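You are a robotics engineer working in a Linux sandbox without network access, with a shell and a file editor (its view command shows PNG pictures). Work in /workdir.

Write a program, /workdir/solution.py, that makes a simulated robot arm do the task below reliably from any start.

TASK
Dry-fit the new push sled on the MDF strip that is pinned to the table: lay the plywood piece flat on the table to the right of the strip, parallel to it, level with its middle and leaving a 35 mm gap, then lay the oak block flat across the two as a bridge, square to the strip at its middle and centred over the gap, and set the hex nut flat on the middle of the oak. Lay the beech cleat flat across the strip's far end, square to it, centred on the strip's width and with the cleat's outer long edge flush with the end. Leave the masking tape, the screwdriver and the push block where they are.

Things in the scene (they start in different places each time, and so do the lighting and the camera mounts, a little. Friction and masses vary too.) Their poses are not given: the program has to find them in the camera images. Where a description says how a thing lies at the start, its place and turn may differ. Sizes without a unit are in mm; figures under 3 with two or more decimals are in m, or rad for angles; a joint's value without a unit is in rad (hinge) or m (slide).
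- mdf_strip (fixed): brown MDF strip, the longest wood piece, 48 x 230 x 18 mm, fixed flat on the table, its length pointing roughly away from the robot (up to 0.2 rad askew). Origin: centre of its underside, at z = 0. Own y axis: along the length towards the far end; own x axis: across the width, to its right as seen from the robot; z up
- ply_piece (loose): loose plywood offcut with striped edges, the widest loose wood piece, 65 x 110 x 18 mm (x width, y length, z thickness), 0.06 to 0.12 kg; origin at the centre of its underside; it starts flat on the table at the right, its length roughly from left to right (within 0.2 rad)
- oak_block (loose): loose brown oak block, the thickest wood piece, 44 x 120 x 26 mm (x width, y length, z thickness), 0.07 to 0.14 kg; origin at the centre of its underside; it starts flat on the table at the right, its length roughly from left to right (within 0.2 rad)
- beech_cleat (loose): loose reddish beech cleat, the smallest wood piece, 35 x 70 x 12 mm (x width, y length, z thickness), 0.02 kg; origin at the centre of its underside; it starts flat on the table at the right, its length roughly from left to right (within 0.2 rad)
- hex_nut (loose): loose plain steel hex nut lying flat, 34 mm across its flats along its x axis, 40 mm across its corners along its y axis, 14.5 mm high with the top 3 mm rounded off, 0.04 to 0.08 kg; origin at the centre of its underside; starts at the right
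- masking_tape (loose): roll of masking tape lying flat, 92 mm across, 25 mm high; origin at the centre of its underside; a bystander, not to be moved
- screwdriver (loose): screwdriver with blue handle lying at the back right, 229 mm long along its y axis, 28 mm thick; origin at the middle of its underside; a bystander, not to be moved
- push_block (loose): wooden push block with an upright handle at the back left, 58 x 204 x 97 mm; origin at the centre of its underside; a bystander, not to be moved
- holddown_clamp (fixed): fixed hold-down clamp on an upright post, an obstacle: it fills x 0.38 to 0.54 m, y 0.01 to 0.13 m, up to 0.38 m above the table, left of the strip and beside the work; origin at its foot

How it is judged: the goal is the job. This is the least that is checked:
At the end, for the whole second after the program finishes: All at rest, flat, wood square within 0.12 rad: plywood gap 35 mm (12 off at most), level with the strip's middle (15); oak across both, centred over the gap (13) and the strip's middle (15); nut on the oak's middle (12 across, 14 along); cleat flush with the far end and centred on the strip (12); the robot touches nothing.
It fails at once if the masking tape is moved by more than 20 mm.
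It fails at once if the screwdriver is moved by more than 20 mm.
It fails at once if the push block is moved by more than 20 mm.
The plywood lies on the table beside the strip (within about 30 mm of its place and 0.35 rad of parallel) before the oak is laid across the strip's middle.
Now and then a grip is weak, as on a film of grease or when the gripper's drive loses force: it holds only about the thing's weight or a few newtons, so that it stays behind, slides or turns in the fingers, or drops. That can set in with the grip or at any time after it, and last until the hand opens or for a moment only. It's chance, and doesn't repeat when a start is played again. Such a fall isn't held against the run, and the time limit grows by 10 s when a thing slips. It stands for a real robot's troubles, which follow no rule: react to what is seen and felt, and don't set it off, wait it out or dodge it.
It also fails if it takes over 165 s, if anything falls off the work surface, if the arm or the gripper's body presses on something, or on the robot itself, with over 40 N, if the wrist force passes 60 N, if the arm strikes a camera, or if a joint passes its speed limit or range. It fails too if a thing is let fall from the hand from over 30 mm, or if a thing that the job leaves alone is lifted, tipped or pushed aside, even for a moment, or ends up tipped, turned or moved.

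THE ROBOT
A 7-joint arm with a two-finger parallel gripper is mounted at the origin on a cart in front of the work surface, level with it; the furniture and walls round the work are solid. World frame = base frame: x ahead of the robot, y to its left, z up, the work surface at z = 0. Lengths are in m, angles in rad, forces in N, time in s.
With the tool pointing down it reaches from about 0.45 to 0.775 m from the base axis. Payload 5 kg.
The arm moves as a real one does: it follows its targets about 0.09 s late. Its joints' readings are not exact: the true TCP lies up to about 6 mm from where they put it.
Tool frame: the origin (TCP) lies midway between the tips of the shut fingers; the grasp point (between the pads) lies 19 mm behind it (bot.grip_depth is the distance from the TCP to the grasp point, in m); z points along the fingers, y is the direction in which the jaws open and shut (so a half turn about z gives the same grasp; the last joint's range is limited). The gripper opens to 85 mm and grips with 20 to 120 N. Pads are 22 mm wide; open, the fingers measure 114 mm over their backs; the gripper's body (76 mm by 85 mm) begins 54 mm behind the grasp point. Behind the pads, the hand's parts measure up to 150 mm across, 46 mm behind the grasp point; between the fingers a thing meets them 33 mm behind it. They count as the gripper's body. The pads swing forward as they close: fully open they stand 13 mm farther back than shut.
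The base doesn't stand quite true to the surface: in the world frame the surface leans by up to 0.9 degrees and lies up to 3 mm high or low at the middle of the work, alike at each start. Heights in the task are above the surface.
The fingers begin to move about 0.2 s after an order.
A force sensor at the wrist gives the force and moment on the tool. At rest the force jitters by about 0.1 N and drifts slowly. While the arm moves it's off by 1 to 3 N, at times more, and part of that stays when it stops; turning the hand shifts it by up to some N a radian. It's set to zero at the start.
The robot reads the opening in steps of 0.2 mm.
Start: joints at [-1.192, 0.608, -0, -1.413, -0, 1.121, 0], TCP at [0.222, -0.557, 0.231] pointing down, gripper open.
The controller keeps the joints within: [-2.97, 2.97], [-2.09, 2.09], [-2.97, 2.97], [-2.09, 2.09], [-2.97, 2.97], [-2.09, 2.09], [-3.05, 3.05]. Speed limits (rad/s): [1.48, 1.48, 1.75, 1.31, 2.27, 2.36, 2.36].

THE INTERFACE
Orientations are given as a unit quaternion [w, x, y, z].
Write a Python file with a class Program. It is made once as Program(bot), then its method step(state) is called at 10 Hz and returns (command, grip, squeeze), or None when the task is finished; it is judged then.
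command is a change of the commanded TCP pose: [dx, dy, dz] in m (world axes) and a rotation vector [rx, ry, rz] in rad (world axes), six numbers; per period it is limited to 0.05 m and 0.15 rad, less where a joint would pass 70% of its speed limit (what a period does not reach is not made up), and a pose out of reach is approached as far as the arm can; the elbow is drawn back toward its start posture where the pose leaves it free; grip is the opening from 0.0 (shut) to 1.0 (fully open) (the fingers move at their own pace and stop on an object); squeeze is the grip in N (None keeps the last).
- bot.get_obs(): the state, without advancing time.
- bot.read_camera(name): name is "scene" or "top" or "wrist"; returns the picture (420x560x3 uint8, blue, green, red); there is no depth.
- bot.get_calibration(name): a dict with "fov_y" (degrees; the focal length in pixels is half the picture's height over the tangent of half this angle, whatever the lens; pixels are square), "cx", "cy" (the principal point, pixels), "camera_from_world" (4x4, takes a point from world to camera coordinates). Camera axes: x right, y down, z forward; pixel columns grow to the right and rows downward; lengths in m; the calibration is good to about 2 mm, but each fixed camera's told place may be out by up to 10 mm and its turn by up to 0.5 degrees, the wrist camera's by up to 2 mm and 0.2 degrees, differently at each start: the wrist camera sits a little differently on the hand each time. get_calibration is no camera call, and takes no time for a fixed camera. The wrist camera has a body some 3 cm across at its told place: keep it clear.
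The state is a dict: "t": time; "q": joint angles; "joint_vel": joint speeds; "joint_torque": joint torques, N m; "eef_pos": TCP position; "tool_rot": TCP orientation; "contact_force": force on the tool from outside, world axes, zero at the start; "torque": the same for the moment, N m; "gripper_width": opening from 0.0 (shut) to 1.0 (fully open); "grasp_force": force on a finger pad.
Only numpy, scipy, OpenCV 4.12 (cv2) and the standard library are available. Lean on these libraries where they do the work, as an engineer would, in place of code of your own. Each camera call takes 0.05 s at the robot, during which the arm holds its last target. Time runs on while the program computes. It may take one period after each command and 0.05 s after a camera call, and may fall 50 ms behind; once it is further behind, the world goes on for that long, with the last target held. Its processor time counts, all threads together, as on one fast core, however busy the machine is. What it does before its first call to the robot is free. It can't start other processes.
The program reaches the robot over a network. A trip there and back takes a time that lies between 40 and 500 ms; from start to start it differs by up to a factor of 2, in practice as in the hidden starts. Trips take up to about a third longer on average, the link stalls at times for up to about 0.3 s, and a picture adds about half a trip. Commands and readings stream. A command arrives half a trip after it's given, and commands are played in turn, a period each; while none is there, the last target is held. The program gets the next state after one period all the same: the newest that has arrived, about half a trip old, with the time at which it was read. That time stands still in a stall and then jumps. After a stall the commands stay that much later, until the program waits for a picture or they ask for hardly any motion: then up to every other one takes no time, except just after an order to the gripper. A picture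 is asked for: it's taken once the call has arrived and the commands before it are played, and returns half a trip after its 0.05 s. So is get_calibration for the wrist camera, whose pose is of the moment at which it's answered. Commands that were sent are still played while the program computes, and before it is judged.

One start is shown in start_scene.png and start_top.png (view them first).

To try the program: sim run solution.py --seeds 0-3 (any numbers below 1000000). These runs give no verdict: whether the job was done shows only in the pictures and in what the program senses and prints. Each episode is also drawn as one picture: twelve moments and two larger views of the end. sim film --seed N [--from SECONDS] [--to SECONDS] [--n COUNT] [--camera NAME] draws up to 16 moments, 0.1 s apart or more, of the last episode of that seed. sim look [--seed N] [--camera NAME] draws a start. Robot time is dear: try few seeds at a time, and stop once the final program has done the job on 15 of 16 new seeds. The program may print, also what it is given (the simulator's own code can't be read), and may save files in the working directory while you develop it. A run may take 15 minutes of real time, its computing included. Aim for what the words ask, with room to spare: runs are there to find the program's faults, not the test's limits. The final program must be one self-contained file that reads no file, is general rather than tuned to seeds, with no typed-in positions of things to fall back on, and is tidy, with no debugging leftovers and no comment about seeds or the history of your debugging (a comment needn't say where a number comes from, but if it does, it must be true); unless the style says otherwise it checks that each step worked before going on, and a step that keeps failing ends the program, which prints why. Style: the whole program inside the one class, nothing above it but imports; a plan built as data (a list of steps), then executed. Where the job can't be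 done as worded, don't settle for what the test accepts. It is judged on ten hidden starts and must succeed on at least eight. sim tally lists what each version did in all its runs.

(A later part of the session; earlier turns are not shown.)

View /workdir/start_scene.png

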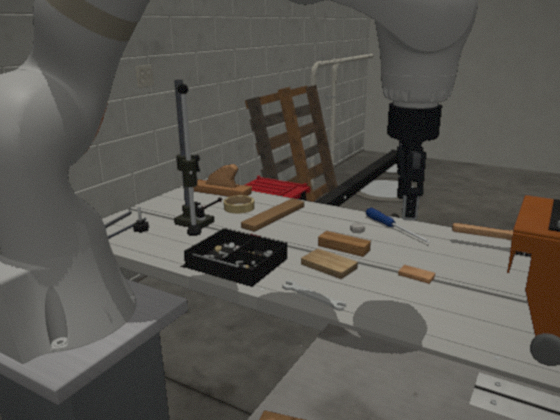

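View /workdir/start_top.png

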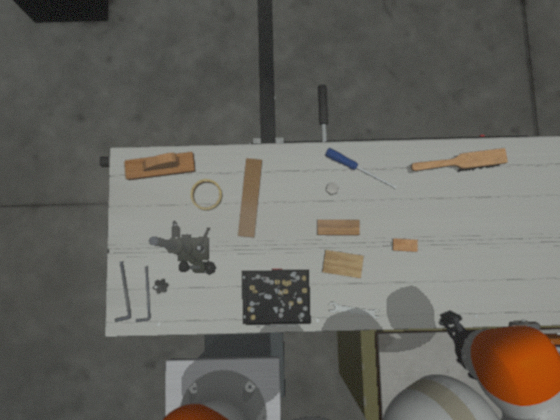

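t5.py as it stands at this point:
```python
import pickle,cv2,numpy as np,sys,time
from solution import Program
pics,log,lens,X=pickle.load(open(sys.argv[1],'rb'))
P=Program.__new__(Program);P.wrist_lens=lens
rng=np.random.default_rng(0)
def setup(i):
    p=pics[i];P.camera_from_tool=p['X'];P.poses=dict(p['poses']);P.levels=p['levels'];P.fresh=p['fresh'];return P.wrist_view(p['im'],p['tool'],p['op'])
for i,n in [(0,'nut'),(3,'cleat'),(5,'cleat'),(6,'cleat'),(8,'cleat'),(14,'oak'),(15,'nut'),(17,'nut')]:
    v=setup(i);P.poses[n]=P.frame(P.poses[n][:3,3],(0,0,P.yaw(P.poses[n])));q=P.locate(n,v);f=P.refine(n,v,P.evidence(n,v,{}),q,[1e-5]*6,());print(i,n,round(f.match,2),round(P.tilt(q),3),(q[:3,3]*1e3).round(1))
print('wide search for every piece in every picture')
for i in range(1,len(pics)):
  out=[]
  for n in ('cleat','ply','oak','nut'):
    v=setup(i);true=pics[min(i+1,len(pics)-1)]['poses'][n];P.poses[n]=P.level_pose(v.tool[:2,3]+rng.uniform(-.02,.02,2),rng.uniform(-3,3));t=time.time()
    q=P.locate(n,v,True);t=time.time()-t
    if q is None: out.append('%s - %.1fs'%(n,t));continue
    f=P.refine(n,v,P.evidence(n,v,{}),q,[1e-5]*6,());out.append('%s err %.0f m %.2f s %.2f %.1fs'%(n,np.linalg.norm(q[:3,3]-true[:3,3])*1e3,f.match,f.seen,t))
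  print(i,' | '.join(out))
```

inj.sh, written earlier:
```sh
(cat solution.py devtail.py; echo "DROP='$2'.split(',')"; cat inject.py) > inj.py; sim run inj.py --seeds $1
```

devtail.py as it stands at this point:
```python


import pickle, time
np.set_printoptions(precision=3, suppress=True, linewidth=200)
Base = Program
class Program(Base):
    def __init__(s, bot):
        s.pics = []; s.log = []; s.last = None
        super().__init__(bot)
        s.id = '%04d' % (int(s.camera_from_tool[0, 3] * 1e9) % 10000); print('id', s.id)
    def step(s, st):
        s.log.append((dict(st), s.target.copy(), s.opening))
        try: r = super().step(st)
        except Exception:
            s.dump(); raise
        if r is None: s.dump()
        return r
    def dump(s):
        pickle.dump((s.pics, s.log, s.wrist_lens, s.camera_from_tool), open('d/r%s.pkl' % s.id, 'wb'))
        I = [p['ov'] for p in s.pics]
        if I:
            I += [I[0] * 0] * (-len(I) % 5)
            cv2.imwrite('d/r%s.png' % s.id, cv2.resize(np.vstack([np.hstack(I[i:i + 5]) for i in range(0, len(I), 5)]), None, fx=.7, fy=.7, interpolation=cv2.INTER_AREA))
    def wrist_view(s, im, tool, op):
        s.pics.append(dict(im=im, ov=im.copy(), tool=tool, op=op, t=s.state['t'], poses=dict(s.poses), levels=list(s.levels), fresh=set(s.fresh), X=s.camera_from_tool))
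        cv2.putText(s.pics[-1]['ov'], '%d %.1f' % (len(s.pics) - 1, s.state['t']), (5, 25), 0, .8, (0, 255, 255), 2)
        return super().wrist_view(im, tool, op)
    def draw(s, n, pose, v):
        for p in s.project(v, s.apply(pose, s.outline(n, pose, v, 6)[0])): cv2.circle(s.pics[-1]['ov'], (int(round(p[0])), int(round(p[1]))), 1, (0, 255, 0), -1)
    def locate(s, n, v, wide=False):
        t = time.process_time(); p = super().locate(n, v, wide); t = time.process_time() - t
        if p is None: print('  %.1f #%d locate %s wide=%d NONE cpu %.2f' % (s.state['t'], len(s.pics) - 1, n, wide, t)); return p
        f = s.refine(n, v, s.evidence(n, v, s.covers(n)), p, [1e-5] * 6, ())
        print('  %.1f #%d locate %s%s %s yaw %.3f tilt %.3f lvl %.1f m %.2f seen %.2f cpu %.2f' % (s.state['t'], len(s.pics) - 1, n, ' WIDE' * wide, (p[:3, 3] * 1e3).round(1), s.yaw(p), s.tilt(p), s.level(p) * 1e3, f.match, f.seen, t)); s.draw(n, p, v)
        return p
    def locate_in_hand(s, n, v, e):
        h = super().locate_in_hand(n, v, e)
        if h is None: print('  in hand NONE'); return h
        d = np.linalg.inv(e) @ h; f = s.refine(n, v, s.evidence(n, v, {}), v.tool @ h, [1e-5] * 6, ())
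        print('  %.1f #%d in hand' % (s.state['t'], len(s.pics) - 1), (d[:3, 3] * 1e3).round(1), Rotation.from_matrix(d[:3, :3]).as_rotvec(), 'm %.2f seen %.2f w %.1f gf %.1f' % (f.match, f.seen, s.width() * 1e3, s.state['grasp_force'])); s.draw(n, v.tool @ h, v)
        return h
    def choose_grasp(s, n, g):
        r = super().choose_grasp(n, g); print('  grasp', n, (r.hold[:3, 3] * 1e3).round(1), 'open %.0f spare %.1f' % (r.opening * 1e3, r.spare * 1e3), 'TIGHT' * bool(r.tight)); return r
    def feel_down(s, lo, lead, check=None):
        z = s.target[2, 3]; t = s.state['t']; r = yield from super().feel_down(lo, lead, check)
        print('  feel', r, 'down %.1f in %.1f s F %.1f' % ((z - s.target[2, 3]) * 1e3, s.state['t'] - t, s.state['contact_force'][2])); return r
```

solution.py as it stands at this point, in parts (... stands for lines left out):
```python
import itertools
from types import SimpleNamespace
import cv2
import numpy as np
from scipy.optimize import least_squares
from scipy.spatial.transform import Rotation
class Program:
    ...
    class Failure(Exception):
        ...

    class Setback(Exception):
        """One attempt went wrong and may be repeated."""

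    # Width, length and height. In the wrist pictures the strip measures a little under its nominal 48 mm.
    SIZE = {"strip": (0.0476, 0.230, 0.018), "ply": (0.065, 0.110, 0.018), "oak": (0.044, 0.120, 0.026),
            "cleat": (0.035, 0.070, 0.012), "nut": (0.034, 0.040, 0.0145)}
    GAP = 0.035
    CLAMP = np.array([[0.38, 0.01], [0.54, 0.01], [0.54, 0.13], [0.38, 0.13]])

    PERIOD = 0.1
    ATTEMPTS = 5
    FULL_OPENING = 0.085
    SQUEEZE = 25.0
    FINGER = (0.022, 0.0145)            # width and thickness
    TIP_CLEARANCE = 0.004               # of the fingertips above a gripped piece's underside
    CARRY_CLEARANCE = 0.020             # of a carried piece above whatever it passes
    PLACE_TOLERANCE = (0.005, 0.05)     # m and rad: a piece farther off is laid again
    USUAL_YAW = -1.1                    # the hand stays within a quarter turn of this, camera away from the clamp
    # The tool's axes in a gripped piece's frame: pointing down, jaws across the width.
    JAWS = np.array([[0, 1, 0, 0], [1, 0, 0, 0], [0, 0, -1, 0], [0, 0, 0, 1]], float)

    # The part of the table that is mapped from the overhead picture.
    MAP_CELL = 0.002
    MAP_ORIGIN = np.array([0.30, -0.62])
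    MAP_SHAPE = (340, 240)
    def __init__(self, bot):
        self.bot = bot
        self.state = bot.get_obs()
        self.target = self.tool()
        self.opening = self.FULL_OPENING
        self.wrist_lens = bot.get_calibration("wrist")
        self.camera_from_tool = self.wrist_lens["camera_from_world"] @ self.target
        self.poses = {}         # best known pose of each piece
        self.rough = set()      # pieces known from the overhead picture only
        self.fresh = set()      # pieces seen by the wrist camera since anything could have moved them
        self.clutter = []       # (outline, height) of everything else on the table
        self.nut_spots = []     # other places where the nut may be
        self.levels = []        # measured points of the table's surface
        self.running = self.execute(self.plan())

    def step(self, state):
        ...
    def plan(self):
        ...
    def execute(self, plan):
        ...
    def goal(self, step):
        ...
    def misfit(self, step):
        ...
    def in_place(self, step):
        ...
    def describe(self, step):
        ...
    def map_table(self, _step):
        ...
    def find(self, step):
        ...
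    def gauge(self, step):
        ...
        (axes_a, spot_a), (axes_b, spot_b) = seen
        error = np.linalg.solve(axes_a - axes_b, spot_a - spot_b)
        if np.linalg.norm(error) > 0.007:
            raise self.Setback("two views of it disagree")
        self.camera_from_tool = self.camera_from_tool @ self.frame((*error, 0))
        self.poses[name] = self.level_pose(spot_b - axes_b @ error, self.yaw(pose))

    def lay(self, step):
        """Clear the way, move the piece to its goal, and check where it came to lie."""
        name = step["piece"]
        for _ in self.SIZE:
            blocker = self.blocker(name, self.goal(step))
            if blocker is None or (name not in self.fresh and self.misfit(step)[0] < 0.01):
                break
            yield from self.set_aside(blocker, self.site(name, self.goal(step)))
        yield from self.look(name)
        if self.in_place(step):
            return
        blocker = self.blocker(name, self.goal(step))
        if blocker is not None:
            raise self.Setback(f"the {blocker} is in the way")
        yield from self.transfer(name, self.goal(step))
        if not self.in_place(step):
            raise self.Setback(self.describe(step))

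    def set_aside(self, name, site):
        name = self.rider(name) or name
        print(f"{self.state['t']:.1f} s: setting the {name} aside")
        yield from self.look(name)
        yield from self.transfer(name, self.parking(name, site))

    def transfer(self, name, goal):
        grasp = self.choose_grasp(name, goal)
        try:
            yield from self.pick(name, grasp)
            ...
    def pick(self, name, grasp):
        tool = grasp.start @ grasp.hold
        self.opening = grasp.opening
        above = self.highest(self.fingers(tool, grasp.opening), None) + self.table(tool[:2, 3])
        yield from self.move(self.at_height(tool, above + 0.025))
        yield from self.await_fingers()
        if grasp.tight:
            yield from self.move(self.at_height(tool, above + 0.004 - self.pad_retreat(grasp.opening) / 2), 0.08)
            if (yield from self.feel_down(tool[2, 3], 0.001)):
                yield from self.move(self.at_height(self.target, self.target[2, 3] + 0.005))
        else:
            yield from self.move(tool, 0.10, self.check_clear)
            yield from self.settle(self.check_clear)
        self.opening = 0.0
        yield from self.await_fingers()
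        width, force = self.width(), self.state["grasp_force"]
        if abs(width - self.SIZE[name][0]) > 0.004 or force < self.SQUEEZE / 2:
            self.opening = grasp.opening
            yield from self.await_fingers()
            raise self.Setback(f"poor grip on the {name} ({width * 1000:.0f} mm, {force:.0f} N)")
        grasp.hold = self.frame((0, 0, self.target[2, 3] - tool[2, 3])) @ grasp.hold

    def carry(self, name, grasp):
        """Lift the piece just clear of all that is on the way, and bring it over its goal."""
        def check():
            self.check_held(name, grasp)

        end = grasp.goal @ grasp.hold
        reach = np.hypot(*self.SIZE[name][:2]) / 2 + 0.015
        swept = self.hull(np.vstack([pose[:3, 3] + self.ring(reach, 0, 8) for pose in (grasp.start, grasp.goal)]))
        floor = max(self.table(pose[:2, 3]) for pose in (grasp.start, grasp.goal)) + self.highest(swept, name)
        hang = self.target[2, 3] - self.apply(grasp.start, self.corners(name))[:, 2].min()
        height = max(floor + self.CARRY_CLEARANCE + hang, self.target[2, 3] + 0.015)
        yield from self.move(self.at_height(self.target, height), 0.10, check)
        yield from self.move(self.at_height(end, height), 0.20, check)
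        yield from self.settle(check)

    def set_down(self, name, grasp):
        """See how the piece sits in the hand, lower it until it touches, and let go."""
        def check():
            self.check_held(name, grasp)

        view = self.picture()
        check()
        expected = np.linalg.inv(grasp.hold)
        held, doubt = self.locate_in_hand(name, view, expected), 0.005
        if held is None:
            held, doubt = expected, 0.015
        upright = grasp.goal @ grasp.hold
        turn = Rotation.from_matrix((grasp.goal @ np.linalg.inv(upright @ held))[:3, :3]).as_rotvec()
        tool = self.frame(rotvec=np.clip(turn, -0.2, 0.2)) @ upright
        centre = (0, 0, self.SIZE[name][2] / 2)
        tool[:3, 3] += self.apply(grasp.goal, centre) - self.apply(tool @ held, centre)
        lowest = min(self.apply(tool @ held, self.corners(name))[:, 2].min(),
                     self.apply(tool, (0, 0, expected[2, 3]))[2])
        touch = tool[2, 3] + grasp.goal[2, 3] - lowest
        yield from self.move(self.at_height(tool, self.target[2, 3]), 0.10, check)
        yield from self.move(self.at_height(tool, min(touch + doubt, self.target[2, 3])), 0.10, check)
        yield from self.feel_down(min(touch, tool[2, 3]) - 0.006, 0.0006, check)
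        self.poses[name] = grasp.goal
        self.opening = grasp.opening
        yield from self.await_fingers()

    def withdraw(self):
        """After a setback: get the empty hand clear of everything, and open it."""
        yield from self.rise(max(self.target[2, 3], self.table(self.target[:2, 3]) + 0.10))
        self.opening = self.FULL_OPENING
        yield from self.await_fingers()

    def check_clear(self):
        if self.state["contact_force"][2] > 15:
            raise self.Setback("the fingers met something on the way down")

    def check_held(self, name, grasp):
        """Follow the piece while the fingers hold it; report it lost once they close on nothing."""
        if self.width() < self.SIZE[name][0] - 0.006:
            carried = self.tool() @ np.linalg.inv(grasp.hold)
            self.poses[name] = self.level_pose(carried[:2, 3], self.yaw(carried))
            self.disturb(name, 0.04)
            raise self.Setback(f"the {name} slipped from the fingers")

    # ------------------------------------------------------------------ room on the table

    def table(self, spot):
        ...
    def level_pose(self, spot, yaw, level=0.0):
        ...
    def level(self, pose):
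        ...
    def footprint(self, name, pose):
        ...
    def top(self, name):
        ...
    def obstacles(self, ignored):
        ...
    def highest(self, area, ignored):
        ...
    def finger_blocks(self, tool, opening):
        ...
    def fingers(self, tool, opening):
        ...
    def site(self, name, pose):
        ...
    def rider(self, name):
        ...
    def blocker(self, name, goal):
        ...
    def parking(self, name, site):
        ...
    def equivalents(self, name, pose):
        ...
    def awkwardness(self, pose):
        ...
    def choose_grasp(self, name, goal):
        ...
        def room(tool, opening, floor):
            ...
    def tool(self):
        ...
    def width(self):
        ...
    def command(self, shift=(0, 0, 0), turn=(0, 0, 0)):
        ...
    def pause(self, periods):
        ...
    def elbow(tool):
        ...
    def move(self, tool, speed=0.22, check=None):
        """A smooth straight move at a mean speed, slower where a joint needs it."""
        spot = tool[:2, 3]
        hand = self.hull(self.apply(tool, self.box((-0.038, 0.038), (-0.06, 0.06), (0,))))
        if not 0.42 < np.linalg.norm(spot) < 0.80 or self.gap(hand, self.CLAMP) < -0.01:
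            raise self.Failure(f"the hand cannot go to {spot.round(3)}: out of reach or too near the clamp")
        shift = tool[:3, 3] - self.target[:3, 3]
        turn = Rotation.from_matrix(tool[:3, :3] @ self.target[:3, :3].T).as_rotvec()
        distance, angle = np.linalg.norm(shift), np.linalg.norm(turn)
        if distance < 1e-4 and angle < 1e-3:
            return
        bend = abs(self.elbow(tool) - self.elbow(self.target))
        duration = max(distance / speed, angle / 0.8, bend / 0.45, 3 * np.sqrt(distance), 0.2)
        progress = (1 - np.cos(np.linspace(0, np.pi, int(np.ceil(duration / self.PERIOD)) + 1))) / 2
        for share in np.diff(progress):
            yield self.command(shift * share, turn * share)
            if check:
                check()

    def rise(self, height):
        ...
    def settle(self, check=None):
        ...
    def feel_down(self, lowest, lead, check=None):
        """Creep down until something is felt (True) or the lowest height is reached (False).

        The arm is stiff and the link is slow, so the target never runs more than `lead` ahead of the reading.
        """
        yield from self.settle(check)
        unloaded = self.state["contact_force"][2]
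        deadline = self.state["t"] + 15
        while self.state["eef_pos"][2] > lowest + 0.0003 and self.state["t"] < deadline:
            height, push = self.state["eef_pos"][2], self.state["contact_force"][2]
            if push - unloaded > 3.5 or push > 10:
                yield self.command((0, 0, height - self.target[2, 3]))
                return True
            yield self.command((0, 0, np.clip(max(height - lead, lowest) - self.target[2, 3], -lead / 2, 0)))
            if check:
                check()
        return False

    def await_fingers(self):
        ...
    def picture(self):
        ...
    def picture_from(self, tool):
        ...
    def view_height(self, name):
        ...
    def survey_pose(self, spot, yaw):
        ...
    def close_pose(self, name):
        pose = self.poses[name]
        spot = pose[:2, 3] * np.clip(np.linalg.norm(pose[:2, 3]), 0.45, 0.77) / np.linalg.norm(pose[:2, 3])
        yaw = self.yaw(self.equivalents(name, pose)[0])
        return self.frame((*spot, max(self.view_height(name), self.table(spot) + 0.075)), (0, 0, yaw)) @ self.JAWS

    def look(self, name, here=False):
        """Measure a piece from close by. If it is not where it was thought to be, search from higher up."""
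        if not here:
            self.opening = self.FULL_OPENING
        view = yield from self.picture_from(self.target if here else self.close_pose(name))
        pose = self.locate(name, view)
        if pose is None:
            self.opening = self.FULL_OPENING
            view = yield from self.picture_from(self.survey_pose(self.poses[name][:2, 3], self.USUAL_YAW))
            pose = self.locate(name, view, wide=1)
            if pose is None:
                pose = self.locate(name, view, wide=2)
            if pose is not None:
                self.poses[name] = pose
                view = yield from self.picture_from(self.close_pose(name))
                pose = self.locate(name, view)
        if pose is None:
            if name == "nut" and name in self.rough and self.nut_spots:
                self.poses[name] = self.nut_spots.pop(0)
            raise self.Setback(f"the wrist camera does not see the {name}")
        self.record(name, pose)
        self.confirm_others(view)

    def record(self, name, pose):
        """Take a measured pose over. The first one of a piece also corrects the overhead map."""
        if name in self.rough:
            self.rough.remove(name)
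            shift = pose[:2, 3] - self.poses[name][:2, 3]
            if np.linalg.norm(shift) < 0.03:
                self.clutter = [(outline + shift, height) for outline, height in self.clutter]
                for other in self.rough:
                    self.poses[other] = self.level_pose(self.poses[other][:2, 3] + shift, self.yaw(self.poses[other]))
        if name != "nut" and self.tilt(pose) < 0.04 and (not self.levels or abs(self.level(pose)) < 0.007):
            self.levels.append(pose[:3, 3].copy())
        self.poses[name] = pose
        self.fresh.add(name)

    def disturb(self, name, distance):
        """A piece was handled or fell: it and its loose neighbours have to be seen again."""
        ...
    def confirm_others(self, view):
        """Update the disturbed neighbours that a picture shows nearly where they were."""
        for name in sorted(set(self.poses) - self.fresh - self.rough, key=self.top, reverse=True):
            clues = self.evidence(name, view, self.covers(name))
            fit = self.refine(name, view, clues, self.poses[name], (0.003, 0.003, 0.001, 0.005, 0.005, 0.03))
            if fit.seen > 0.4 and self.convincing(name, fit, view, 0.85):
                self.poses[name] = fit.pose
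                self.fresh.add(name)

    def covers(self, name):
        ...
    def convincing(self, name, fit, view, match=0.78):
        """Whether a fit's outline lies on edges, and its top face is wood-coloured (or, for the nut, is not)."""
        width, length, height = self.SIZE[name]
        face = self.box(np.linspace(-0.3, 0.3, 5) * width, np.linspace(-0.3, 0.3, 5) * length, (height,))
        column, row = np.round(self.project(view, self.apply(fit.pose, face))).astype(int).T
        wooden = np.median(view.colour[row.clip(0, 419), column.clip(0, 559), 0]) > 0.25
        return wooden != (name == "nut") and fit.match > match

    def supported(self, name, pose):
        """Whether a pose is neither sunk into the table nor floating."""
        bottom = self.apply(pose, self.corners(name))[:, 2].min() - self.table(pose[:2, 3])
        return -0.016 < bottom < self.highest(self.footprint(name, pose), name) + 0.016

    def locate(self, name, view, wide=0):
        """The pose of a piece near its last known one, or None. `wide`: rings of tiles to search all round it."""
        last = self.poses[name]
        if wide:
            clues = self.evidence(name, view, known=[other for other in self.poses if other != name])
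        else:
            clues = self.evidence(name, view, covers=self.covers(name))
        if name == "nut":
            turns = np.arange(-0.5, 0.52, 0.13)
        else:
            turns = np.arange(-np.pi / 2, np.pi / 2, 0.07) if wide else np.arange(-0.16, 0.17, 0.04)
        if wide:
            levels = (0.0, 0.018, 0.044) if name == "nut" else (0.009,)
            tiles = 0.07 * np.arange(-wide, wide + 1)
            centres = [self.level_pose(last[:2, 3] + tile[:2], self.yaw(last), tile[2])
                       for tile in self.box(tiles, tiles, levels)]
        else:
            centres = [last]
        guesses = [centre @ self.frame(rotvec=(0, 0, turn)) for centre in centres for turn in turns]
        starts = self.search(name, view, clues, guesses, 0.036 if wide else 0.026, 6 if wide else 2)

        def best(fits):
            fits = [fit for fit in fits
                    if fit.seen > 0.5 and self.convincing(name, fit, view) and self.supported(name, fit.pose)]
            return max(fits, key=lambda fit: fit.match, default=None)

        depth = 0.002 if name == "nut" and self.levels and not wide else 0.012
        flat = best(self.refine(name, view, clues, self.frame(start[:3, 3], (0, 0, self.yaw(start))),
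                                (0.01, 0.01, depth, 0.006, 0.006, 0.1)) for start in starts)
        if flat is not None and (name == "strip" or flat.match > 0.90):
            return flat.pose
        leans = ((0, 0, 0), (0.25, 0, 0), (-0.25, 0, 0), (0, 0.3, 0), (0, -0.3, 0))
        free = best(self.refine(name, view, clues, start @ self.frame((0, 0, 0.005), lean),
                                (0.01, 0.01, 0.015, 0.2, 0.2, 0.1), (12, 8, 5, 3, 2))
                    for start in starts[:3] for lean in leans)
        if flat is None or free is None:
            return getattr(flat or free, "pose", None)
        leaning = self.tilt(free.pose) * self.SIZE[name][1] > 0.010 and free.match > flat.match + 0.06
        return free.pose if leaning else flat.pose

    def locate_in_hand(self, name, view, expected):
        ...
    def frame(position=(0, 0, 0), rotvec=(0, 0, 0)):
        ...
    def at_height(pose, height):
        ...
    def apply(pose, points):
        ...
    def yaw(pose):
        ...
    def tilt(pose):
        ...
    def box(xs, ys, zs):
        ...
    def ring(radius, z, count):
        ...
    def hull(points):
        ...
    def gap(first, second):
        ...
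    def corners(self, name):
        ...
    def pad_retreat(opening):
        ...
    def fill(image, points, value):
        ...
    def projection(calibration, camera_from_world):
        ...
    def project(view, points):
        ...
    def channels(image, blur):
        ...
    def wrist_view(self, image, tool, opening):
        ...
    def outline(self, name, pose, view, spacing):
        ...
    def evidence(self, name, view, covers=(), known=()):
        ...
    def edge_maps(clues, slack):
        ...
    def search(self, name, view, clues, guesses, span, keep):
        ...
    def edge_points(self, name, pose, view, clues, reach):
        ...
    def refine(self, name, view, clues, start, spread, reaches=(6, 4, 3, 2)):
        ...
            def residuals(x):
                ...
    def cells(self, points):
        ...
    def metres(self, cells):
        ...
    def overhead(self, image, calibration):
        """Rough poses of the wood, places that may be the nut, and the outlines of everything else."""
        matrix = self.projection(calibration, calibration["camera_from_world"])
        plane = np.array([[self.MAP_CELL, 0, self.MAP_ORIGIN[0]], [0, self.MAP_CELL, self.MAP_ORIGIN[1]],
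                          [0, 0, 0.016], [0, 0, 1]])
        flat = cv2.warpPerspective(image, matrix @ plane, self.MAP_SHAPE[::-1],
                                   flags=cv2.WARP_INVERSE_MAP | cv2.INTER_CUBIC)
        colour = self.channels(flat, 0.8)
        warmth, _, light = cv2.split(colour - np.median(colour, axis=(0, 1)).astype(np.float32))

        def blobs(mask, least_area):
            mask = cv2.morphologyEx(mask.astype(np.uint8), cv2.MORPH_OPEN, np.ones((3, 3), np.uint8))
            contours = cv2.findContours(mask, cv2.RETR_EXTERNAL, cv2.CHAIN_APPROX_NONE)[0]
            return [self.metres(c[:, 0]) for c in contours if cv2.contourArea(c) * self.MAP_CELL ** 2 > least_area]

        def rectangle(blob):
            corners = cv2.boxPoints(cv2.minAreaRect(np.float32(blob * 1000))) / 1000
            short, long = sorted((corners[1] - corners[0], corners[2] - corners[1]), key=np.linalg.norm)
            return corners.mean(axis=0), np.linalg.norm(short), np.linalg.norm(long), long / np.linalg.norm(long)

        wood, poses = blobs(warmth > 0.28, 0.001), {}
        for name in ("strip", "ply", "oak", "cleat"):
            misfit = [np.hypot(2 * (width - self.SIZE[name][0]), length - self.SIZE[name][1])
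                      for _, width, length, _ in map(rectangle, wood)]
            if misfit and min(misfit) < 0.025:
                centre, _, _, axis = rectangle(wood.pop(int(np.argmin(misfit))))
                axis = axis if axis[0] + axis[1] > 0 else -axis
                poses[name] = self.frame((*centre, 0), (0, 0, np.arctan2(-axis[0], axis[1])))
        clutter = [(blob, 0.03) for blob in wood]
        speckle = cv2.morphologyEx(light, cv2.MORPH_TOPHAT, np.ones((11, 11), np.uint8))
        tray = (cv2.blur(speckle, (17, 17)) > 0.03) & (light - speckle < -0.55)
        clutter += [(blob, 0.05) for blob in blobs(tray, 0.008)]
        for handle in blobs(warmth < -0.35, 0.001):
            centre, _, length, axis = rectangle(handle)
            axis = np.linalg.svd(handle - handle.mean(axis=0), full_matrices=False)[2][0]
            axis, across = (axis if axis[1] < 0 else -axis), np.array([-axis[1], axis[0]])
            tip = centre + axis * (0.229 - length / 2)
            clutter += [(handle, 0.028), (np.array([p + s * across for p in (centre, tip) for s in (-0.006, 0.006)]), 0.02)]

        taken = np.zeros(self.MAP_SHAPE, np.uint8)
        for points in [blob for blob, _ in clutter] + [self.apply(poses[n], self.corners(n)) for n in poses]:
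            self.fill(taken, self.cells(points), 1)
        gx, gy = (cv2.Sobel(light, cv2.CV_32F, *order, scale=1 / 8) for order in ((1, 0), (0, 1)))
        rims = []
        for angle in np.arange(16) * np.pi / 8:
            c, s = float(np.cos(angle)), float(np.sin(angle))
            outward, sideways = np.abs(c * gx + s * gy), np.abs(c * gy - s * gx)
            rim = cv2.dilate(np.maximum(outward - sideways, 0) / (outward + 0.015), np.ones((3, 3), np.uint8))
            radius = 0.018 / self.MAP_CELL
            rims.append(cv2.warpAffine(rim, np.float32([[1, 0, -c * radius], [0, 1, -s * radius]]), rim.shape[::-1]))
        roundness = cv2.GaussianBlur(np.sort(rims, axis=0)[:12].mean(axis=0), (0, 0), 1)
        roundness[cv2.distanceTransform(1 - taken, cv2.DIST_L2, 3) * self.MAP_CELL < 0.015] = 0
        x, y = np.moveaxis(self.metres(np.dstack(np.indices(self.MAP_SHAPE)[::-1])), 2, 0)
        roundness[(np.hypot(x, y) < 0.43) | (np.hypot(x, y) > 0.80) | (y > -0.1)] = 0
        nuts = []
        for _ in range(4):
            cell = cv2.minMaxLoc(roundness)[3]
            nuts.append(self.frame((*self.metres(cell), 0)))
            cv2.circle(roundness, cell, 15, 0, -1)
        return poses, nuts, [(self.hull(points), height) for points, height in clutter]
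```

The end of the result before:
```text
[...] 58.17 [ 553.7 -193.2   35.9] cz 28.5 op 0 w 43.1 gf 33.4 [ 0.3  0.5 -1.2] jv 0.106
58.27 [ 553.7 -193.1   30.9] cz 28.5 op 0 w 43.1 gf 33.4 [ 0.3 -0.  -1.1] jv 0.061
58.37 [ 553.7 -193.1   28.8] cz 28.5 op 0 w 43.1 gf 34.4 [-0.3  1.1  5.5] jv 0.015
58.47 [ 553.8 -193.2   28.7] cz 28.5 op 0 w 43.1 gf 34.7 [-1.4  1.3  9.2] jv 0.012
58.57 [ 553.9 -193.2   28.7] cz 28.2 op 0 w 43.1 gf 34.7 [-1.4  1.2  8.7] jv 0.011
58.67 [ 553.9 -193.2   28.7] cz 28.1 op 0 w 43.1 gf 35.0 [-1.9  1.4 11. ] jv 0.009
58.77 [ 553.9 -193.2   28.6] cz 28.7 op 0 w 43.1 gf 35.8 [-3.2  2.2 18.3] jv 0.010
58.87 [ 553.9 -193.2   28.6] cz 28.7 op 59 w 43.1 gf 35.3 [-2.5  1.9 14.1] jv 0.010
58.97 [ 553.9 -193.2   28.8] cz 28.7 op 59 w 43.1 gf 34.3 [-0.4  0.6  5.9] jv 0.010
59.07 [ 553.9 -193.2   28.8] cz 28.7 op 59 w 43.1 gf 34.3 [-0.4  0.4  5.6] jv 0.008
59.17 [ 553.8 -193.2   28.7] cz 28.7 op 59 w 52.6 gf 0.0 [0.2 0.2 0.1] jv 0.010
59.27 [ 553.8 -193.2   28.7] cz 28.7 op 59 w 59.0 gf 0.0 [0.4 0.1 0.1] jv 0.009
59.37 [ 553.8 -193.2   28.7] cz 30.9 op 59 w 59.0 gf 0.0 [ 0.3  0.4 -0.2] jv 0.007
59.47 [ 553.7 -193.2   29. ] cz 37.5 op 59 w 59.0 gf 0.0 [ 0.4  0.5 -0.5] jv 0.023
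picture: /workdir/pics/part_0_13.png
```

```bash
cd /workdir; python3 - <<'E'
s=open('solution.py').read()
def rep(a,b):
    global s
    assert s.count(a)==1,a
    s=s.replace(a,b)
def between(a,b,new):
    global s
    i=s.index(a);j=s.index(b,i);s=s[:i]+new+s[j:]
rep("    SQUEEZE = 25.0\n","    SQUEEZE = 22.0                      # light, so that a piece gives way in the fingers if it is bumped\n")
rep("    CARRY_CLEARANCE = 0.020             # of a carried piece above whatever it passes\n","    CARRY_CLEARANCE = 0.020             # at least, of a carried piece above whatever it passes\n")
rep("""        self.clutter = []       # (out""","""        self.dropped = None     # a piece that slipped and has not been found again yet
        self.clutter = []       # (out""")
between('''    def lay(self, step):''','''    def set_aside''','''    def lay(self, step):
        """Clear the way, move the piece to its goal, and check where it came to lie."""
        name = step["piece"]
        if self.dropped not in (None, name):
            yield from self.look(self.dropped)
        if self.dropped == name or self.misfit(step)[0] < 0.015:
            yield from self.look(name)
            if self.in_place(step):
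                return
        for _ in self.SIZE:
            blocker = self.blocker(name, self.goal(step))
            if blocker is None:
                break
            yield from self.set_aside(blocker, self.site(name, self.goal(step)))
        yield from self.look(name)
        blocker = self.blocker(name, self.goal(step))
        if blocker is not None:
            raise self.Setback(f"the {blocker} is in the way")
        yield from self.transfer(name, self.goal(step))
        if not self.in_place(step):
            raise self.Setback(self.describe(step))

''')
rep("""        height = max(floor + self.CARRY_CLEARANCE + hang, self.target[2, 3] + 0.015)
""","""        clearance = max(self.CARRY_CLEARANCE, self.SIZE[name][2] + 0.002)       # so the fingers clear it if it drops
        height = max(floor + clearance + hang, self.target[2, 3] + 0.015)
""")
between('''    def set_down(self''','''    def withdraw''','''    def set_down(self, name, grasp):
        """Lower the piece until it touches, and let go. If the grip wavers on the way, look at it again first."""
        def check():
            self.check_held(name, grasp)

        def wavers():
            check()
            return abs(self.state["grasp_force"] - steady) > 3

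        for _ in range(self.ATTEMPTS):
            view = self.picture()
            check()
            steady = self.state["grasp_force"]
            tool, touch, doubt = self.landing(name, grasp, view)
            yield from self.move(self.at_height(tool, self.target[2, 3]), 0.10, check)
            yield from self.move(self.at_height(tool, min(touch + doubt, self.target[2, 3])), 0.05, wavers)
            yield from self.settle(check)
            if not wavers() or self.state["contact_force"][2] > 5:
                break
        yield from self.feel_down(min(touch, tool[2, 3]) - 0.006, 0.0007, check)
        self.poses[name] = grasp.goal
        self.opening = grasp.opening
        yield from self.await_fingers()

    def landing(self, name, grasp, view):
        """From how the piece sits in the hand: the tool pose that puts it on its goal, the height at which
        something will first touch, and how much higher than that to start feeling for it."""
        height = self.SIZE[name][2]
        expected = np.linalg.inv(grasp.hold)
        held, doubt = self.locate_in_hand(name, view, expected), 0.002 + 0.3 * height
        if held is None:
            held, doubt = expected, height
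        upright = grasp.goal @ grasp.hold
        turn = Rotation.from_matrix((grasp.goal @ np.linalg.inv(upright @ held))[:3, :3]).as_rotvec()
        tool = self.frame(rotvec=np.clip(turn, -0.2, 0.2)) @ upright
        centre = (0, 0, height / 2)
        tool[:3, 3] += self.apply(grasp.goal, centre) - self.apply(tool @ held, centre)
        lowest = min(self.apply(tool @ held, self.corners(name))[:, 2].min(),
                     self.apply(tool, (0, 0, expected[2, 3]))[2])
        return tool, tool[2, 3] + grasp.goal[2, 3] - lowest, doubt

''')
rep('''"""Follow the piece while the fingers hold it; report it lost once they close on nothing."""''','''"""Report a piece lost, and note whereabouts, once the fingers close on nothing."""''')
rep("""            self.disturb(name, 0.04)
""","""            self.dropped = name
            self.disturb(name, 0.04)
""")
rep('''"""A smooth straight move at a mean speed, slower where a joint needs it."""''','''"""A smooth straight move at a mean speed, slower where a joint needs it; `check` may cut it short."""''')
rep("""            yield self.command(shift * share, turn * share)
            if check:
                check()
""","""            yield self.command(shift * share, turn * share)
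            if check and check():
                return
""")
rep("""raise self.Failure(f"the hand cannot go""","""raise self.Setback(f"the hand cannot go""")
rep("""            if pose is not None:
                self.poses[name] = pose
                view = yield from self.picture_from(self.close_pose(name))
                pose = self.locate(name, view)
        if pose is None:
            if name == "nut" and name in self.rough and self.nut_spots:
                self.poses[name] = self.nut_spots.pop(0)
""","""            if pose is not None:
                self.poses[name] = pose
                view = yield from self.picture_from(self.close_pose(name))
                pose = self.locate(name, view)
        if pose is None:
            untried = name == "nut" and name in self.rough and self.nut_spots
            self.poses[name] = self.nut_spots.pop(0) if untried else last
""")
rep("""        if not here:
            self.opening""","""        last = self.poses[name]
        if not here:
            self.opening""")
rep("""        self.poses[name] = pose
        self.fresh.add(name)

    def disturb""","""        self.poses[name] = pose
        self.fresh.add(name)
        if name == self.dropped:
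            self.dropped = None

    def disturb""")
rep("- self.fresh - self.rough, key","- self.fresh - self.rough - {self.dropped}, key")
rep("""        return self.frame((*spot, max(self.view_height(name), self.table(spot) + 0.075)), (0, 0, yaw)) @ self.JAWS""",
"""        height = self.view_height(name) + (0.04 if name == self.dropped else 0.0)
        return self.frame((*spot, max(height, self.table(spot) + 0.075)), (0, 0, yaw)) @ self.JAWS""")
between('''    def supported(''','''        guesses = [''','''    def plausible(self, name, pose):
        """Whether a pose is neither sunk into the table, nor floating, nor in the tray or the clamp."""
        outline = self.footprint(name, pose)
        tall = [other for other, height in self.clutter if height >= self.TRAY_HEIGHT] + [self.CLAMP]
        bottom = self.apply(pose, self.corners(name))[:, 2].min() - self.table(pose[:2, 3])
        return (-0.016 < bottom < self.highest(outline, name) + 0.016
                and all(self.gap(outline, other) > -0.02 for other in tall))

    def locate(self, name, view, wide=0):
        """The pose of a piece near its last known one, or None. `wide`: rings of tiles to search all round it."""
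        last = self.poses[name]
        lost = wide or name == self.dropped
        if lost:
            lookalikes = [other for other in self.poses if other != name and "nut" not in (name, other)]
            clues = self.evidence(name, view, known=lookalikes)
            tiles = 0.07 * np.arange(-wide, wide + 1)
            levels = (0.0, 0.018, 0.044) if name == "nut" or not wide else (0.009,)
            centres = [self.level_pose(last[:2, 3] + tile[:2], self.yaw(last), tile[2])
                       for tile in self.box(tiles, tiles, levels)]
        else:
            clues = self.evidence(name, view, covers=self.covers(name))
            centres = [last]
        if name == "nut":
            turns = np.arange(-0.5, 0.52, 0.13)
        else:
            turns = np.arange(-np.pi / 2, np.pi / 2, 0.06) if lost else np.arange(-0.16, 0.17, 0.04)
''')
rep("0.036 if wide else 0.026, 6 if wide else 2)","0.036 if lost else 0.026, 6 if lost else 2)")
rep("self.supported(name, fit.pose)","self.plausible(name, fit.pose)")
rep("""self.levels and not wide else 0.012""","""self.levels and not lost else 0.012""")
rep("(blob, 0.05) for blob in blobs(tray","(blob, self.TRAY_HEIGHT) for blob in blobs(tray")
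rep("""    GAP = 0.035
""","""    GAP = 0.035
    TRAY_HEIGHT = 0.05                  # allowed for the parts tray
""")
rep("""        yield from self.settle(check)
        unloaded""","""        unloaded""")
rep("""/ 2), 0.08)
""","""/ 2), 0.08)
            yield from self.settle(self.check_clear)
""")
open('solution.py','w').write(s)
E
sed -i 's/P.fresh=p\[.fresh.\];/P.fresh=p["fresh"];P.dropped=None;P.clutter=[(np.array([[.25,-.25],[.4,-.25],[.4,-.05],[.25,-.05]]),.05)];/; s/,{})/)/g' t5.py; sed -i 's/s.evidence(n, v, {})/s.evidence(n, v)/' devtail.py
OMP_NUM_THREADS=1 python3 t5.py d/s27.pkl | tail -18 & sh inj.sh 13,35,9 cleat,ply,oak,nut | grep -v 'grasp.*7.0 $'; wait
```

```text
seed 13: ran (95.17 s, 3.39 s of it while the program computed)
  peaks (forces smoothed over 0.04 s; joint_speed as a share of its limit): {'wrist_N': 15.83, 'joint_speed': 0.49}
  printed:
    id 9298
      2.6 #0 locate nut [ 455.7 -492.4    6.7] yaw 0.094 tilt 0.002 lvl 6.7 m 0.90 seen 1.00 cpu 0.08
      5.4 #1 locate strip [ 552.7 -153.2    3.9] yaw -1.530 tilt 0.000 lvl 3.9 m 0.98 seen 1.00 cpu 0.06
      8.0 #2 locate strip [ 551.9 -151.7    2.7] yaw -1.532 tilt 0.002 lvl -1.3 m 0.98 seen 1.00 cpu 0.07
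      10.0 #3 locate cleat [ 598.4 -252.2    3.4] yaw 0.110 tilt 0.002 lvl 0.0 m 0.98 seen 1.00 cpu 0.06
      INJECT cleat 0.81 13.5667
    14.3 s, lay cleat: the cleat slipped from the fingers
      16.9 #5 locate cleat [ 647.3 -149.1   20.6] yaw -3.125 tilt 0.001 lvl 17.3 m 0.90 seen 1.00 cpu 0.34
      19.3 #6 locate ply [ 500.2 -333.2    4.5] yaw -0.214 tilt 0.003 lvl 1.2 m 0.98 seen 1.00 cpu 0.07
      INJECT ply 0.32 23.4083
    24.3 s, lay ply: the ply slipped from the fingers
      27.9 #7 locate ply [ 524.5 -293.5    3.7] yaw -2.498 tilt 0.002 lvl -0.3 m 0.98 seen 1.00 cpu 0.43
      29.6 #8 locate ply [ 525.3 -293.5    4.4] yaw -2.497 tilt 0.001 lvl 0.6 m 0.98 seen 1.00 cpu 0.08
      34.5 #9 in hand [-0.9  0.1  0.2] [ 0.003 -0.    -0.   ] m 0.99 seen 0.45 w 64.1 gf 24.6
      feel True down 6.8 in 3.1 s F 13.6
      41.0 #10 locate ply [ 556.5 -243.2    4. ] yaw -1.532 tilt 0.000 lvl 0.3 m 0.97 seen 1.00 cpu 0.07
      43.6 #11 locate oak [ 385.7 -348.2    4.3] yaw 0.007 tilt 0.001 lvl -0.1 m 0.98 seen 1.00 cpu 0.08
      INJECT oak 0.95 48.2083
    48.9 s, lay oak: the oak slipped from the fingers
      51.6 #13 locate oak [ 538.2 -192.9   21.5] yaw -3.087 tilt 0.000 lvl 17.9 m 0.98 seen 1.00 cpu 0.42
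      54.5 #14 locate ply [ 556.1 -243.5    4. ] yaw -1.528 tilt 0.001 lvl 0.2 m 0.98 seen 0.82 cpu 0.06
      57.1 #15 locate oak [ 538.5 -192.6   21.4] yaw -3.086 tilt 0.000 lvl 17.8 m 0.98 seen 1.00 cpu 0.07
      61.0 #16 in hand [-0.9  0.2  0.3] [0.008 0.    0.   ] m 0.96 seen 0.40 w 43.5 gf 22.6
      feel True down 9.7 in 4.5 s F 7.4
      68.7 #17 locate oak [ 554.1 -193.5   21.5] yaw -3.103 tilt 0.000 lvl 17.9 m 0.97 seen 1.00 cpu 0.08
      71.0 #18 locate nut [ 456.7 -492.8    6.8] yaw 0.096 tilt 0.001 lvl 2.3 m 0.90 seen 1.00 cpu 0.28
      INJECT nut 0.83 75.5083
    76.2 s, lay nut: the nut slipped from the fingers
      78.7 #19 locate nut [ 546.7 -203.5   49. ] yaw -3.036 tilt 0.004 lvl 45.4 m 0.89 seen 0.22 cpu 0.20
      81.4 #20 locate ply [ 556.1 -243.5    3.9] yaw -1.528 tilt 0.001 lvl 0.1 m 0.98 seen 0.81 cpu 0.07
      83.9 #21 locate nut [ 546.9 -203.2   48.8] yaw -3.038 tilt 0.002 lvl 45.1 m 0.90 seen 1.00 cpu 0.30
      84.8 #22 locate nut [ 546.9 -203.2   48.7] yaw -3.037 tilt 0.003 lvl 45.0 m 0.90 seen 1.00 cpu 0.08
      88.3 #23 in hand [-0.8 -0.1  0.1] [ 0.007 -0.001  0.   ] m 0.92 seen 0.56 w 33.3 gf 22.0
      feel True down 5.2 in 2.5 s F 13.5
      93.5 #24 locate nut [ 553.5 -193.8   48.6] yaw -3.038 tilt 0.002 lvl 45.0 m 0.90 seen 1.00 cpu 0.07
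    done at 93.5 s: cleat 3.3 mm and 0.023 rad off; ply 0.7 mm and 0.003 rad off; oak 0.8 mm and 0.005 rad off; nut 0.6 mm and 0.000 rad off
seed 35: ran (100.87 s, 4.95 s of it while the program computed)
  peaks (forces smoothed over 0.04 s; joint_speed as a share of its limit): {'wrist_N': 15.57, 'joint_speed': 0.49}
  printed:
    id 3847
      2.6 #0 locate nut [ 482.6 -525.1    5.5] yaw -0.002 tilt 0.001 lvl 5.5 m 0.94 seen 1.00 cpu 0.08
      5.4 #1 locate strip [ 576.4 -131.7    2.2] yaw -1.442 tilt 0.001 lvl 2.2 m 0.98 seen 1.00 cpu 0.06
      8.0 #2 locate strip [ 578.8 -129.2   -0. ] yaw -1.443 tilt 0.003 lvl -2.2 m 0.96 seen 1.00 cpu 0.08
      10.1 #3 locate cleat [ 603.  -247.6    0.9] yaw -0.166 tilt 0.002 lvl -0.2 m 0.98 seen 1.00 cpu 0.06
      INJECT cleat 0.95 13.8167
      14.4 #4 in hand [  0.8   1.1 -18. ] [0.049 0.001 0.007] m 0.91 seen 0.60 w 32.6 gf 0.0
    14.8 s, lay cleat: the cleat slipped from the fingers
      17.5 #5 locate cleat [ 673.9 -119.3   17.6] yaw -3.001 tilt 0.000 lvl 16.6 m 0.95 seen 1.wide search for every piece in every picture
1 cleat - 0.7s | ply - 0.9s | oak - 0.8s | nut - 0.8s
2 cleat - 0.8s | ply - 1.0s | oak - 1.1s | nut - 0.9s
3 cleat err 0 m 0.97 s 1.00 0.8s | ply - 1.6s | oak - 1.6s | nut - 1.2s
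4 cleat - 1.2s | ply - 1.7s | oak - 1.9s | nut - 1.5s
5 cleat err 4 m 0.94 s 1.00 0.8s | ply - 1.4s | oak - 1.5s | nut - 1.2s
6 cleat err 5 m 0.94 s 1.00 0.9s | ply - 1.6s | oak - 1.5s | nut - 1.2s
7 cleat - 1.3s | ply - 1.8s | oak - 1.7s | nut - 1.3s
8 cleat err 0 m 0.90 s 1.00 0.7s | ply - 1.3s | oak - 1.4s | nut - 1.1s
9 cleat - 1.1s | ply err 0 m 0.98 s 1.00 1.2s | oak err 4 m 0.96 s 0.86 1.1s | nut - 1.0s
10 cleat - 1.1s | ply - 1.6s | oak - 1.9s | nut err 4 m 0.88 s 0.70 1.3s
11 cleat - 1.0s | ply err 0 m 0.98 s 1.00 1.3s | oak - 1.6s | nut err 5 m 0.90 s 0.95 0.9s
12 cleat - 1.0s | ply - 1.5s | oak err 0 m 0.97 s 1.00 1.3s | nut - 1.2s
13 cleat - 1.3s | ply - 1.9s | oak - 2.1s | nut err 2 m 0.91 s 1.00 1.1s
14 cleat err 35 m 0.96 s 0.56 1.1s | ply err 0 m 0.86 s 1.00 1.6s | oak err 0 m 0.98 s 1.00 1.3s | nut err 1 m 0.90 s 1.00 1.0s
15 cleat err 113 m 0.49 s 0.98 1.4s | ply err 2 m 0.92 s 0.65 1.6s | oak - 1.7s | nut err 0 m 0.94 s 1.00 0.9s
16 cleat err 1 m 0.94 s 0.57 1.0s | ply err 1 m 0.83 s 0.70 1.9s | oak err 11 m 0.75 s 0.65 1.7s | nut - 1.2s
17 cleat err 1 m 0.96 s 0.75 0.7s | ply err 1 m 0.86 s 0.85 1.4s | oak err 3 m 0.86 s 0.88 1.1s | nut err 1 m 0.92 s 1.00 0.7s
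00 cpu 0.35
      20.2 #6 locate ply [ 466.5 -386.7    2.6] yaw 0.156 tilt 0.002 lvl 1.6 m 0.98 seen 1.00 cpu 0.08
    23.3 s, lay ply: the ply slipped from the fingers
      26.2 #7 locate ply [ 466.4 -386.6    2.3] yaw -2.984 tilt 0.001 lvl -0.2 m 0.98 seen 1.00 cpu 0.45
      27.8 #8 locate ply [ 466.5 -386.8    2.6] yaw -2.984 tilt 0.002 lvl 0.2 m 0.98 seen 1.00 cpu 0.08
      INJECT ply 0.45 31.9417
    32.6 s, lay ply: the ply slipped from the fingers
      35.6 #9 locate ply [ 553.7 -264.7    1.3] yaw -1.782 tilt 0.000 lvl -0.2 m 0.99 seen 1.00 cpu 0.46
      37.2 #10 locate ply [ 554.2 -264.8    1.8] yaw -1.782 tilt 0.001 lvl 0.3 m 0.98 seen 1.00 cpu 0.08
      41.7 #11 in hand [-0.1  0.5  0.4] [-0.001  0.     0.002] m 0.98 seen 0.45 w 64.3 gf 24.5
      feel True down 6.9 in 3.1 s F 13.4
      48.1 #12 locate ply [ 590.1 -221.7    1.6] yaw -1.444 tilt 0.002 lvl 0.3 m 0.98 seen 1.00 cpu 0.07
      50.9 #13 locate oak [ 588.4 -372.1    2.3] yaw -0.111 tilt 0.002 lvl 0.4 m 0.97 seen 1.00 cpu 0.07
      INJECT oak 0.52 54.8417
    55.5 s, lay oak: the oak slipped from the fingers
      58.5 #14 locate oak [ 575.1 -207.    19.5] yaw -3.071 tilt 0.003 lvl 18.1 m 0.98 seen 1.00 cpu 0.40
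      61.4 #15 locate ply [ 590.  -222.1    1.7] yaw -1.442 tilt 0.002 lvl 0.3 m 0.98 seen 0.63 cpu 0.07
      64.0 #16 locate oak [ 575.4 -206.4   19.6] yaw -3.071 tilt 0.002 lvl 18.2 m 0.97 seen 1.00 cpu 0.08
      68.1 #17 in hand [ 0.   0.4 -0.1] [ 0.009 -0.     0.001] m 0.97 seen 0.39 w 43.5 gf 22.5
      feel True down 9.6 in 4.2 s F 8.0
      75.3 #18 locate oak [ 584.  -172.6   19.3] yaw -3.016 tilt 0.001 lvl 18.0 m 0.97 seen 1.00 cpu 0.07
      77.8 #19 locate nut [ 482.3 -527.5    5.4] yaw -0.002 tilt 0.001 lvl 2.6 m 0.95 seen 1.00 cpu 0.08
      INJECT nut 0.47 81.7333
    82.4 s, lay nut: the nut slipped from the fingers
      85.2 #20 locate nut wide=0 NONE cpu 0.53
      87.4 #21 locate nut WIDE [ 569.9 -278.     5.7] yaw 2.773 tilt 0.000 lvl 4.0 m 0.90 seen 1.00 cpu 0.81
      89.9 #22 locate nut [ 570.1 -277.5    3.1] yaw 2.766 tilt 0.001 lvl 1.4 m 0.93 seen 1.00 cpu 0.19
      91.9 #23 locate ply [ 590.  -222.1    1.7] yaw -1.443 tilt 0.001 lvl 0.3 m 0.99 seen 0.83 cpu 0.08
      93.8 #24 locate nut [ 570.1 -277.4    2.8] yaw 2.763 tilt 0.001 lvl 1.1 m 0.94 seen 1.00 cpu 0.09
    93.8 s, lay nut: the fingers cannot get at the nut
      95.5 #25 locate nut [ 570.2 -277.5    2.9] yaw 2.760 tilt 0.001 lvl 1.2 m 0.93 seen 1.00 cpu 0.08
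    95.5 s, lay nut: the fingers cannot get at the nut
      97.1 #26 locate nut [ 570.1 -277.5    2.7] yaw 2.762 tilt 0.001 lvl 1.0 m 0.94 seen 1.00 cpu 0.08
    97.1 s, lay nut: the fingers cannot get at the nut
      98.8 #27 locate nut [ 570.2 -277.5    2.8] yaw 2.759 tilt 0.001 lvl 1.1 m 0.92 seen 1.00 cpu 0.08
    98.8 s, lay nut: the fingers cannot get at the nut
    stopped at 99.4 s: 'lay nut' keeps failing: the fingers cannot get at the nut
seed 9: ran (123.23 s, 4.83 s of it while the program computed)
  peaks (forces smoothed over 0.04 s; joint_speed as a share of its limit): {'wrist_N': 19.69, 'joint_speed': 0.53}
  printed:
    id 8475
      2.9 #0 locate nut [ 506.8 -500.7    6.8] yaw -0.082 tilt 0.003 lvl 6.8 m 0.92 seen 1.00 cpu 0.09
      5.8 #1 locate strip [571.4 -33.4   2.5] yaw -1.614 tilt 0.002 lvl 2.5 m 0.98 seen 1.00 cpu 0.06
      8.4 #2 locate strip [571.  -32.3   1.5] yaw -1.617 tilt 0.001 lvl -1.0 m 0.97 seen 1.00 cpu 0.07
      10.7 #3 locate cleat [ 647.6 -283.3    3.2] yaw 0.081 tilt 0.002 lvl 1.2 m 0.98 seen 1.00 cpu 0.07
      INJECT cleat 0.48 14.375
    15.1 s, lay cleat: the cleat slipped from the fingers
      18.0 #4 locate cleat [664.1 -96.5   3.3] yaw 3.114 tilt 0.042 lvl 1.0 m 0.99 seen 1.00 cpu 0.68
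      20.1 #5 locate cleat [664.1 -95.6   2.2] yaw 3.115 tilt 0.002 lvl -0.1 m 0.98 seen 1.00 cpu 0.06
      24.3 #6 in hand [-0.7 -0.2  0.4] [ 0.003 -0.001  0.002] m 0.97 seen 0.57 w 34.3 gf 22.2
      feel True down 5.7 in 3.0 s F 10.0
      30.2 #7 locate cleat [668.9 -37.5  19.9] yaw 3.096 tilt 0.002 lvl 17.8 m 0.94 seen 1.00 cpu 0.06
      32.7 #8 locate ply [ 566.6 -344.9    4.3] yaw 0.158 tilt 0.002 lvl 1.1 m 0.98 seen 1.00 cpu 0.08
      INJECT ply 0.60 36.9667
    37.7 s, lay ply: the ply slipped from the fingers
      40.8 #9 locate ply [ 566.5 -160.5    2.2] yaw -1.851 tilt 0.003 lvl -0.6 m 0.98 seen 1.00 cpu 0.45
      43.7 #10 locate cleat [668.9 -37.2  19.8] yaw 3.095 tilt 0.002 lvl 17.8 m 0.91 seen 1.00 cpu 0.07
      46.0 #11 locate ply [ 567.  -160.3    3.1] yaw -1.851 tilt 0.002 lvl 0.6 m 0.98 seen 1.00 cpu 0.06
      50.3 #12 in hand [-0.7  0.2  0.4] [ 0.001 -0.     0.001] m 0.98 seen 0.45 w 64.1 gf 24.5
      feel True down 6.9 in 3.5 s F 14.5
      57.1 #13 locate ply [ 567.3 -123.8    2.8] yaw -1.617 tilt 0.000 lvl 0.3 m 0.99 seen 1.00 cpu 0.07
      59.7 #14 locate oak [ 459.8 -279.     3.4] yaw 0.021 tilt 0.001 lvl -0.1 m 0.97 seen 1.00 cpu 0.06
    62.8 s, lay oak: the oak slipped from the fingers
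      65.7 #15 locate oak [ 459.8 -279.4    3.1] yaw -3.119 tilt 0.000 lvl -0.3 m 0.97 seen 1.00 cpu 0.46
      67.4 #16 locate oak [ 460.  -279.4    3.4] yaw -3.120 tilt 0.001 lvl 0.1 m 0.98 seen 1.00 cpu 0.07
      INJECT oak 0.82 71.7833
    72.5 s, lay oak: the oak slipped from the fingers
      75.2 #17 locate oak [558.3 -78.4  20.6] yaw 3.096 tilt 0.001 lvl 18.3 m 0.97 seen 1.00 cpu 0.46
      78.2 #18 locate ply [ 567.1 -124.2    2.8] yaw -1.615 tilt 0.001 lvl 0.3 m 0.99 seen 0.83 cpu 0.07
      80.9 #19 locate oak [558.4 -78.   20.4] yaw 3.096 tilt 0.001 lvl 18.0 m 0.98 seen 1.00 cpu 0.08
      81.6 #20 locate oak [558.5 -78.   20.5] yaw 3.096 tilt 0.000 lvl 18.1 m 0.97 seen 1.00 cpu 0.08
    84.7 s, lay oak: the oak slipped from the fingers
      87.9 #21 locate oak [558.5 -78.3  20.4] yaw 3.097 tilt 0.000 lvl 18.0 m 0.98 seen 1.00 cpu 0.48
      91.0 #22 locate ply [ 567.1 -124.2    2.8] yaw -1.615 tilt 0.002 lvl 0.2 m 0.99 seen 0.83 cpu 0.07
      93.6 #23 locate oak [558.7 -78.   20.5] yaw 3.096 tilt 0.001 lvl 18.1 m 0.98 seen 1.00 cpu 0.07
      94.3 #24 locate oak [558.7 -78.   20.6] yaw 3.096 tilt 0.000 lvl 18.2 m 0.97 seen 1.00 cpu 0.06
      98.2 #25 in hand [-0.7 -0.   0.1] [0.009 0.    0.   ] m 0.98 seen 0.40 w 43.5 gf 22.7
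      feel True down 9.3 in 4.5 s F 6.1
      106.0 #26 locate oak [569.4 -74.3  20.6] yaw 3.094 tilt 0.000 lvl 18.2 m 0.97 seen 1.00 cpu 0.07
      108.7 #27 locate nut [ 506.7 -500.7    5.8] yaw -0.073 tilt 0.001 lvl 1.4 m 0.90 seen 1.00 cpu 0.28
      INJECT nut 0.97 113.95
    114.7 s, lay nut: the nut slipped from the fingers
      117.3 #29 locate nut [566.3 -78.6  47.2] yaw -2.141 tilt 0.002 lvl 44.8 m 0.93 seen 0.15 cpu 0.22
      118.8 #30 locate ply [ 567.2 -124.     2.9] yaw -1.615 tilt 0.001 lvl 0.2 m 0.99 seen 0.84 cpu 0.07
      121.5 #31 locate nut [567.4 -78.5  47.2] yaw -2.145 tilt 0.003 lvl 44.8 m 0.92 seen 1.00 cpu 0.08
    done at 121.5 s: cleat 0.3 mm and 0.001 rad off; ply 0.4 mm and 0.001 rad off; oak 1.4 mm and 0.003 rad off; nut 5.0 mm and 0.000 rad off
seed 9 drawn, picture: /workdir/pics/film_11_9.png
seed 13 drawn, picture: /workdir/pics/film_11_13.png
seed 35 drawn, picture: /workdir/pics/film_11_35.png
3 run
```

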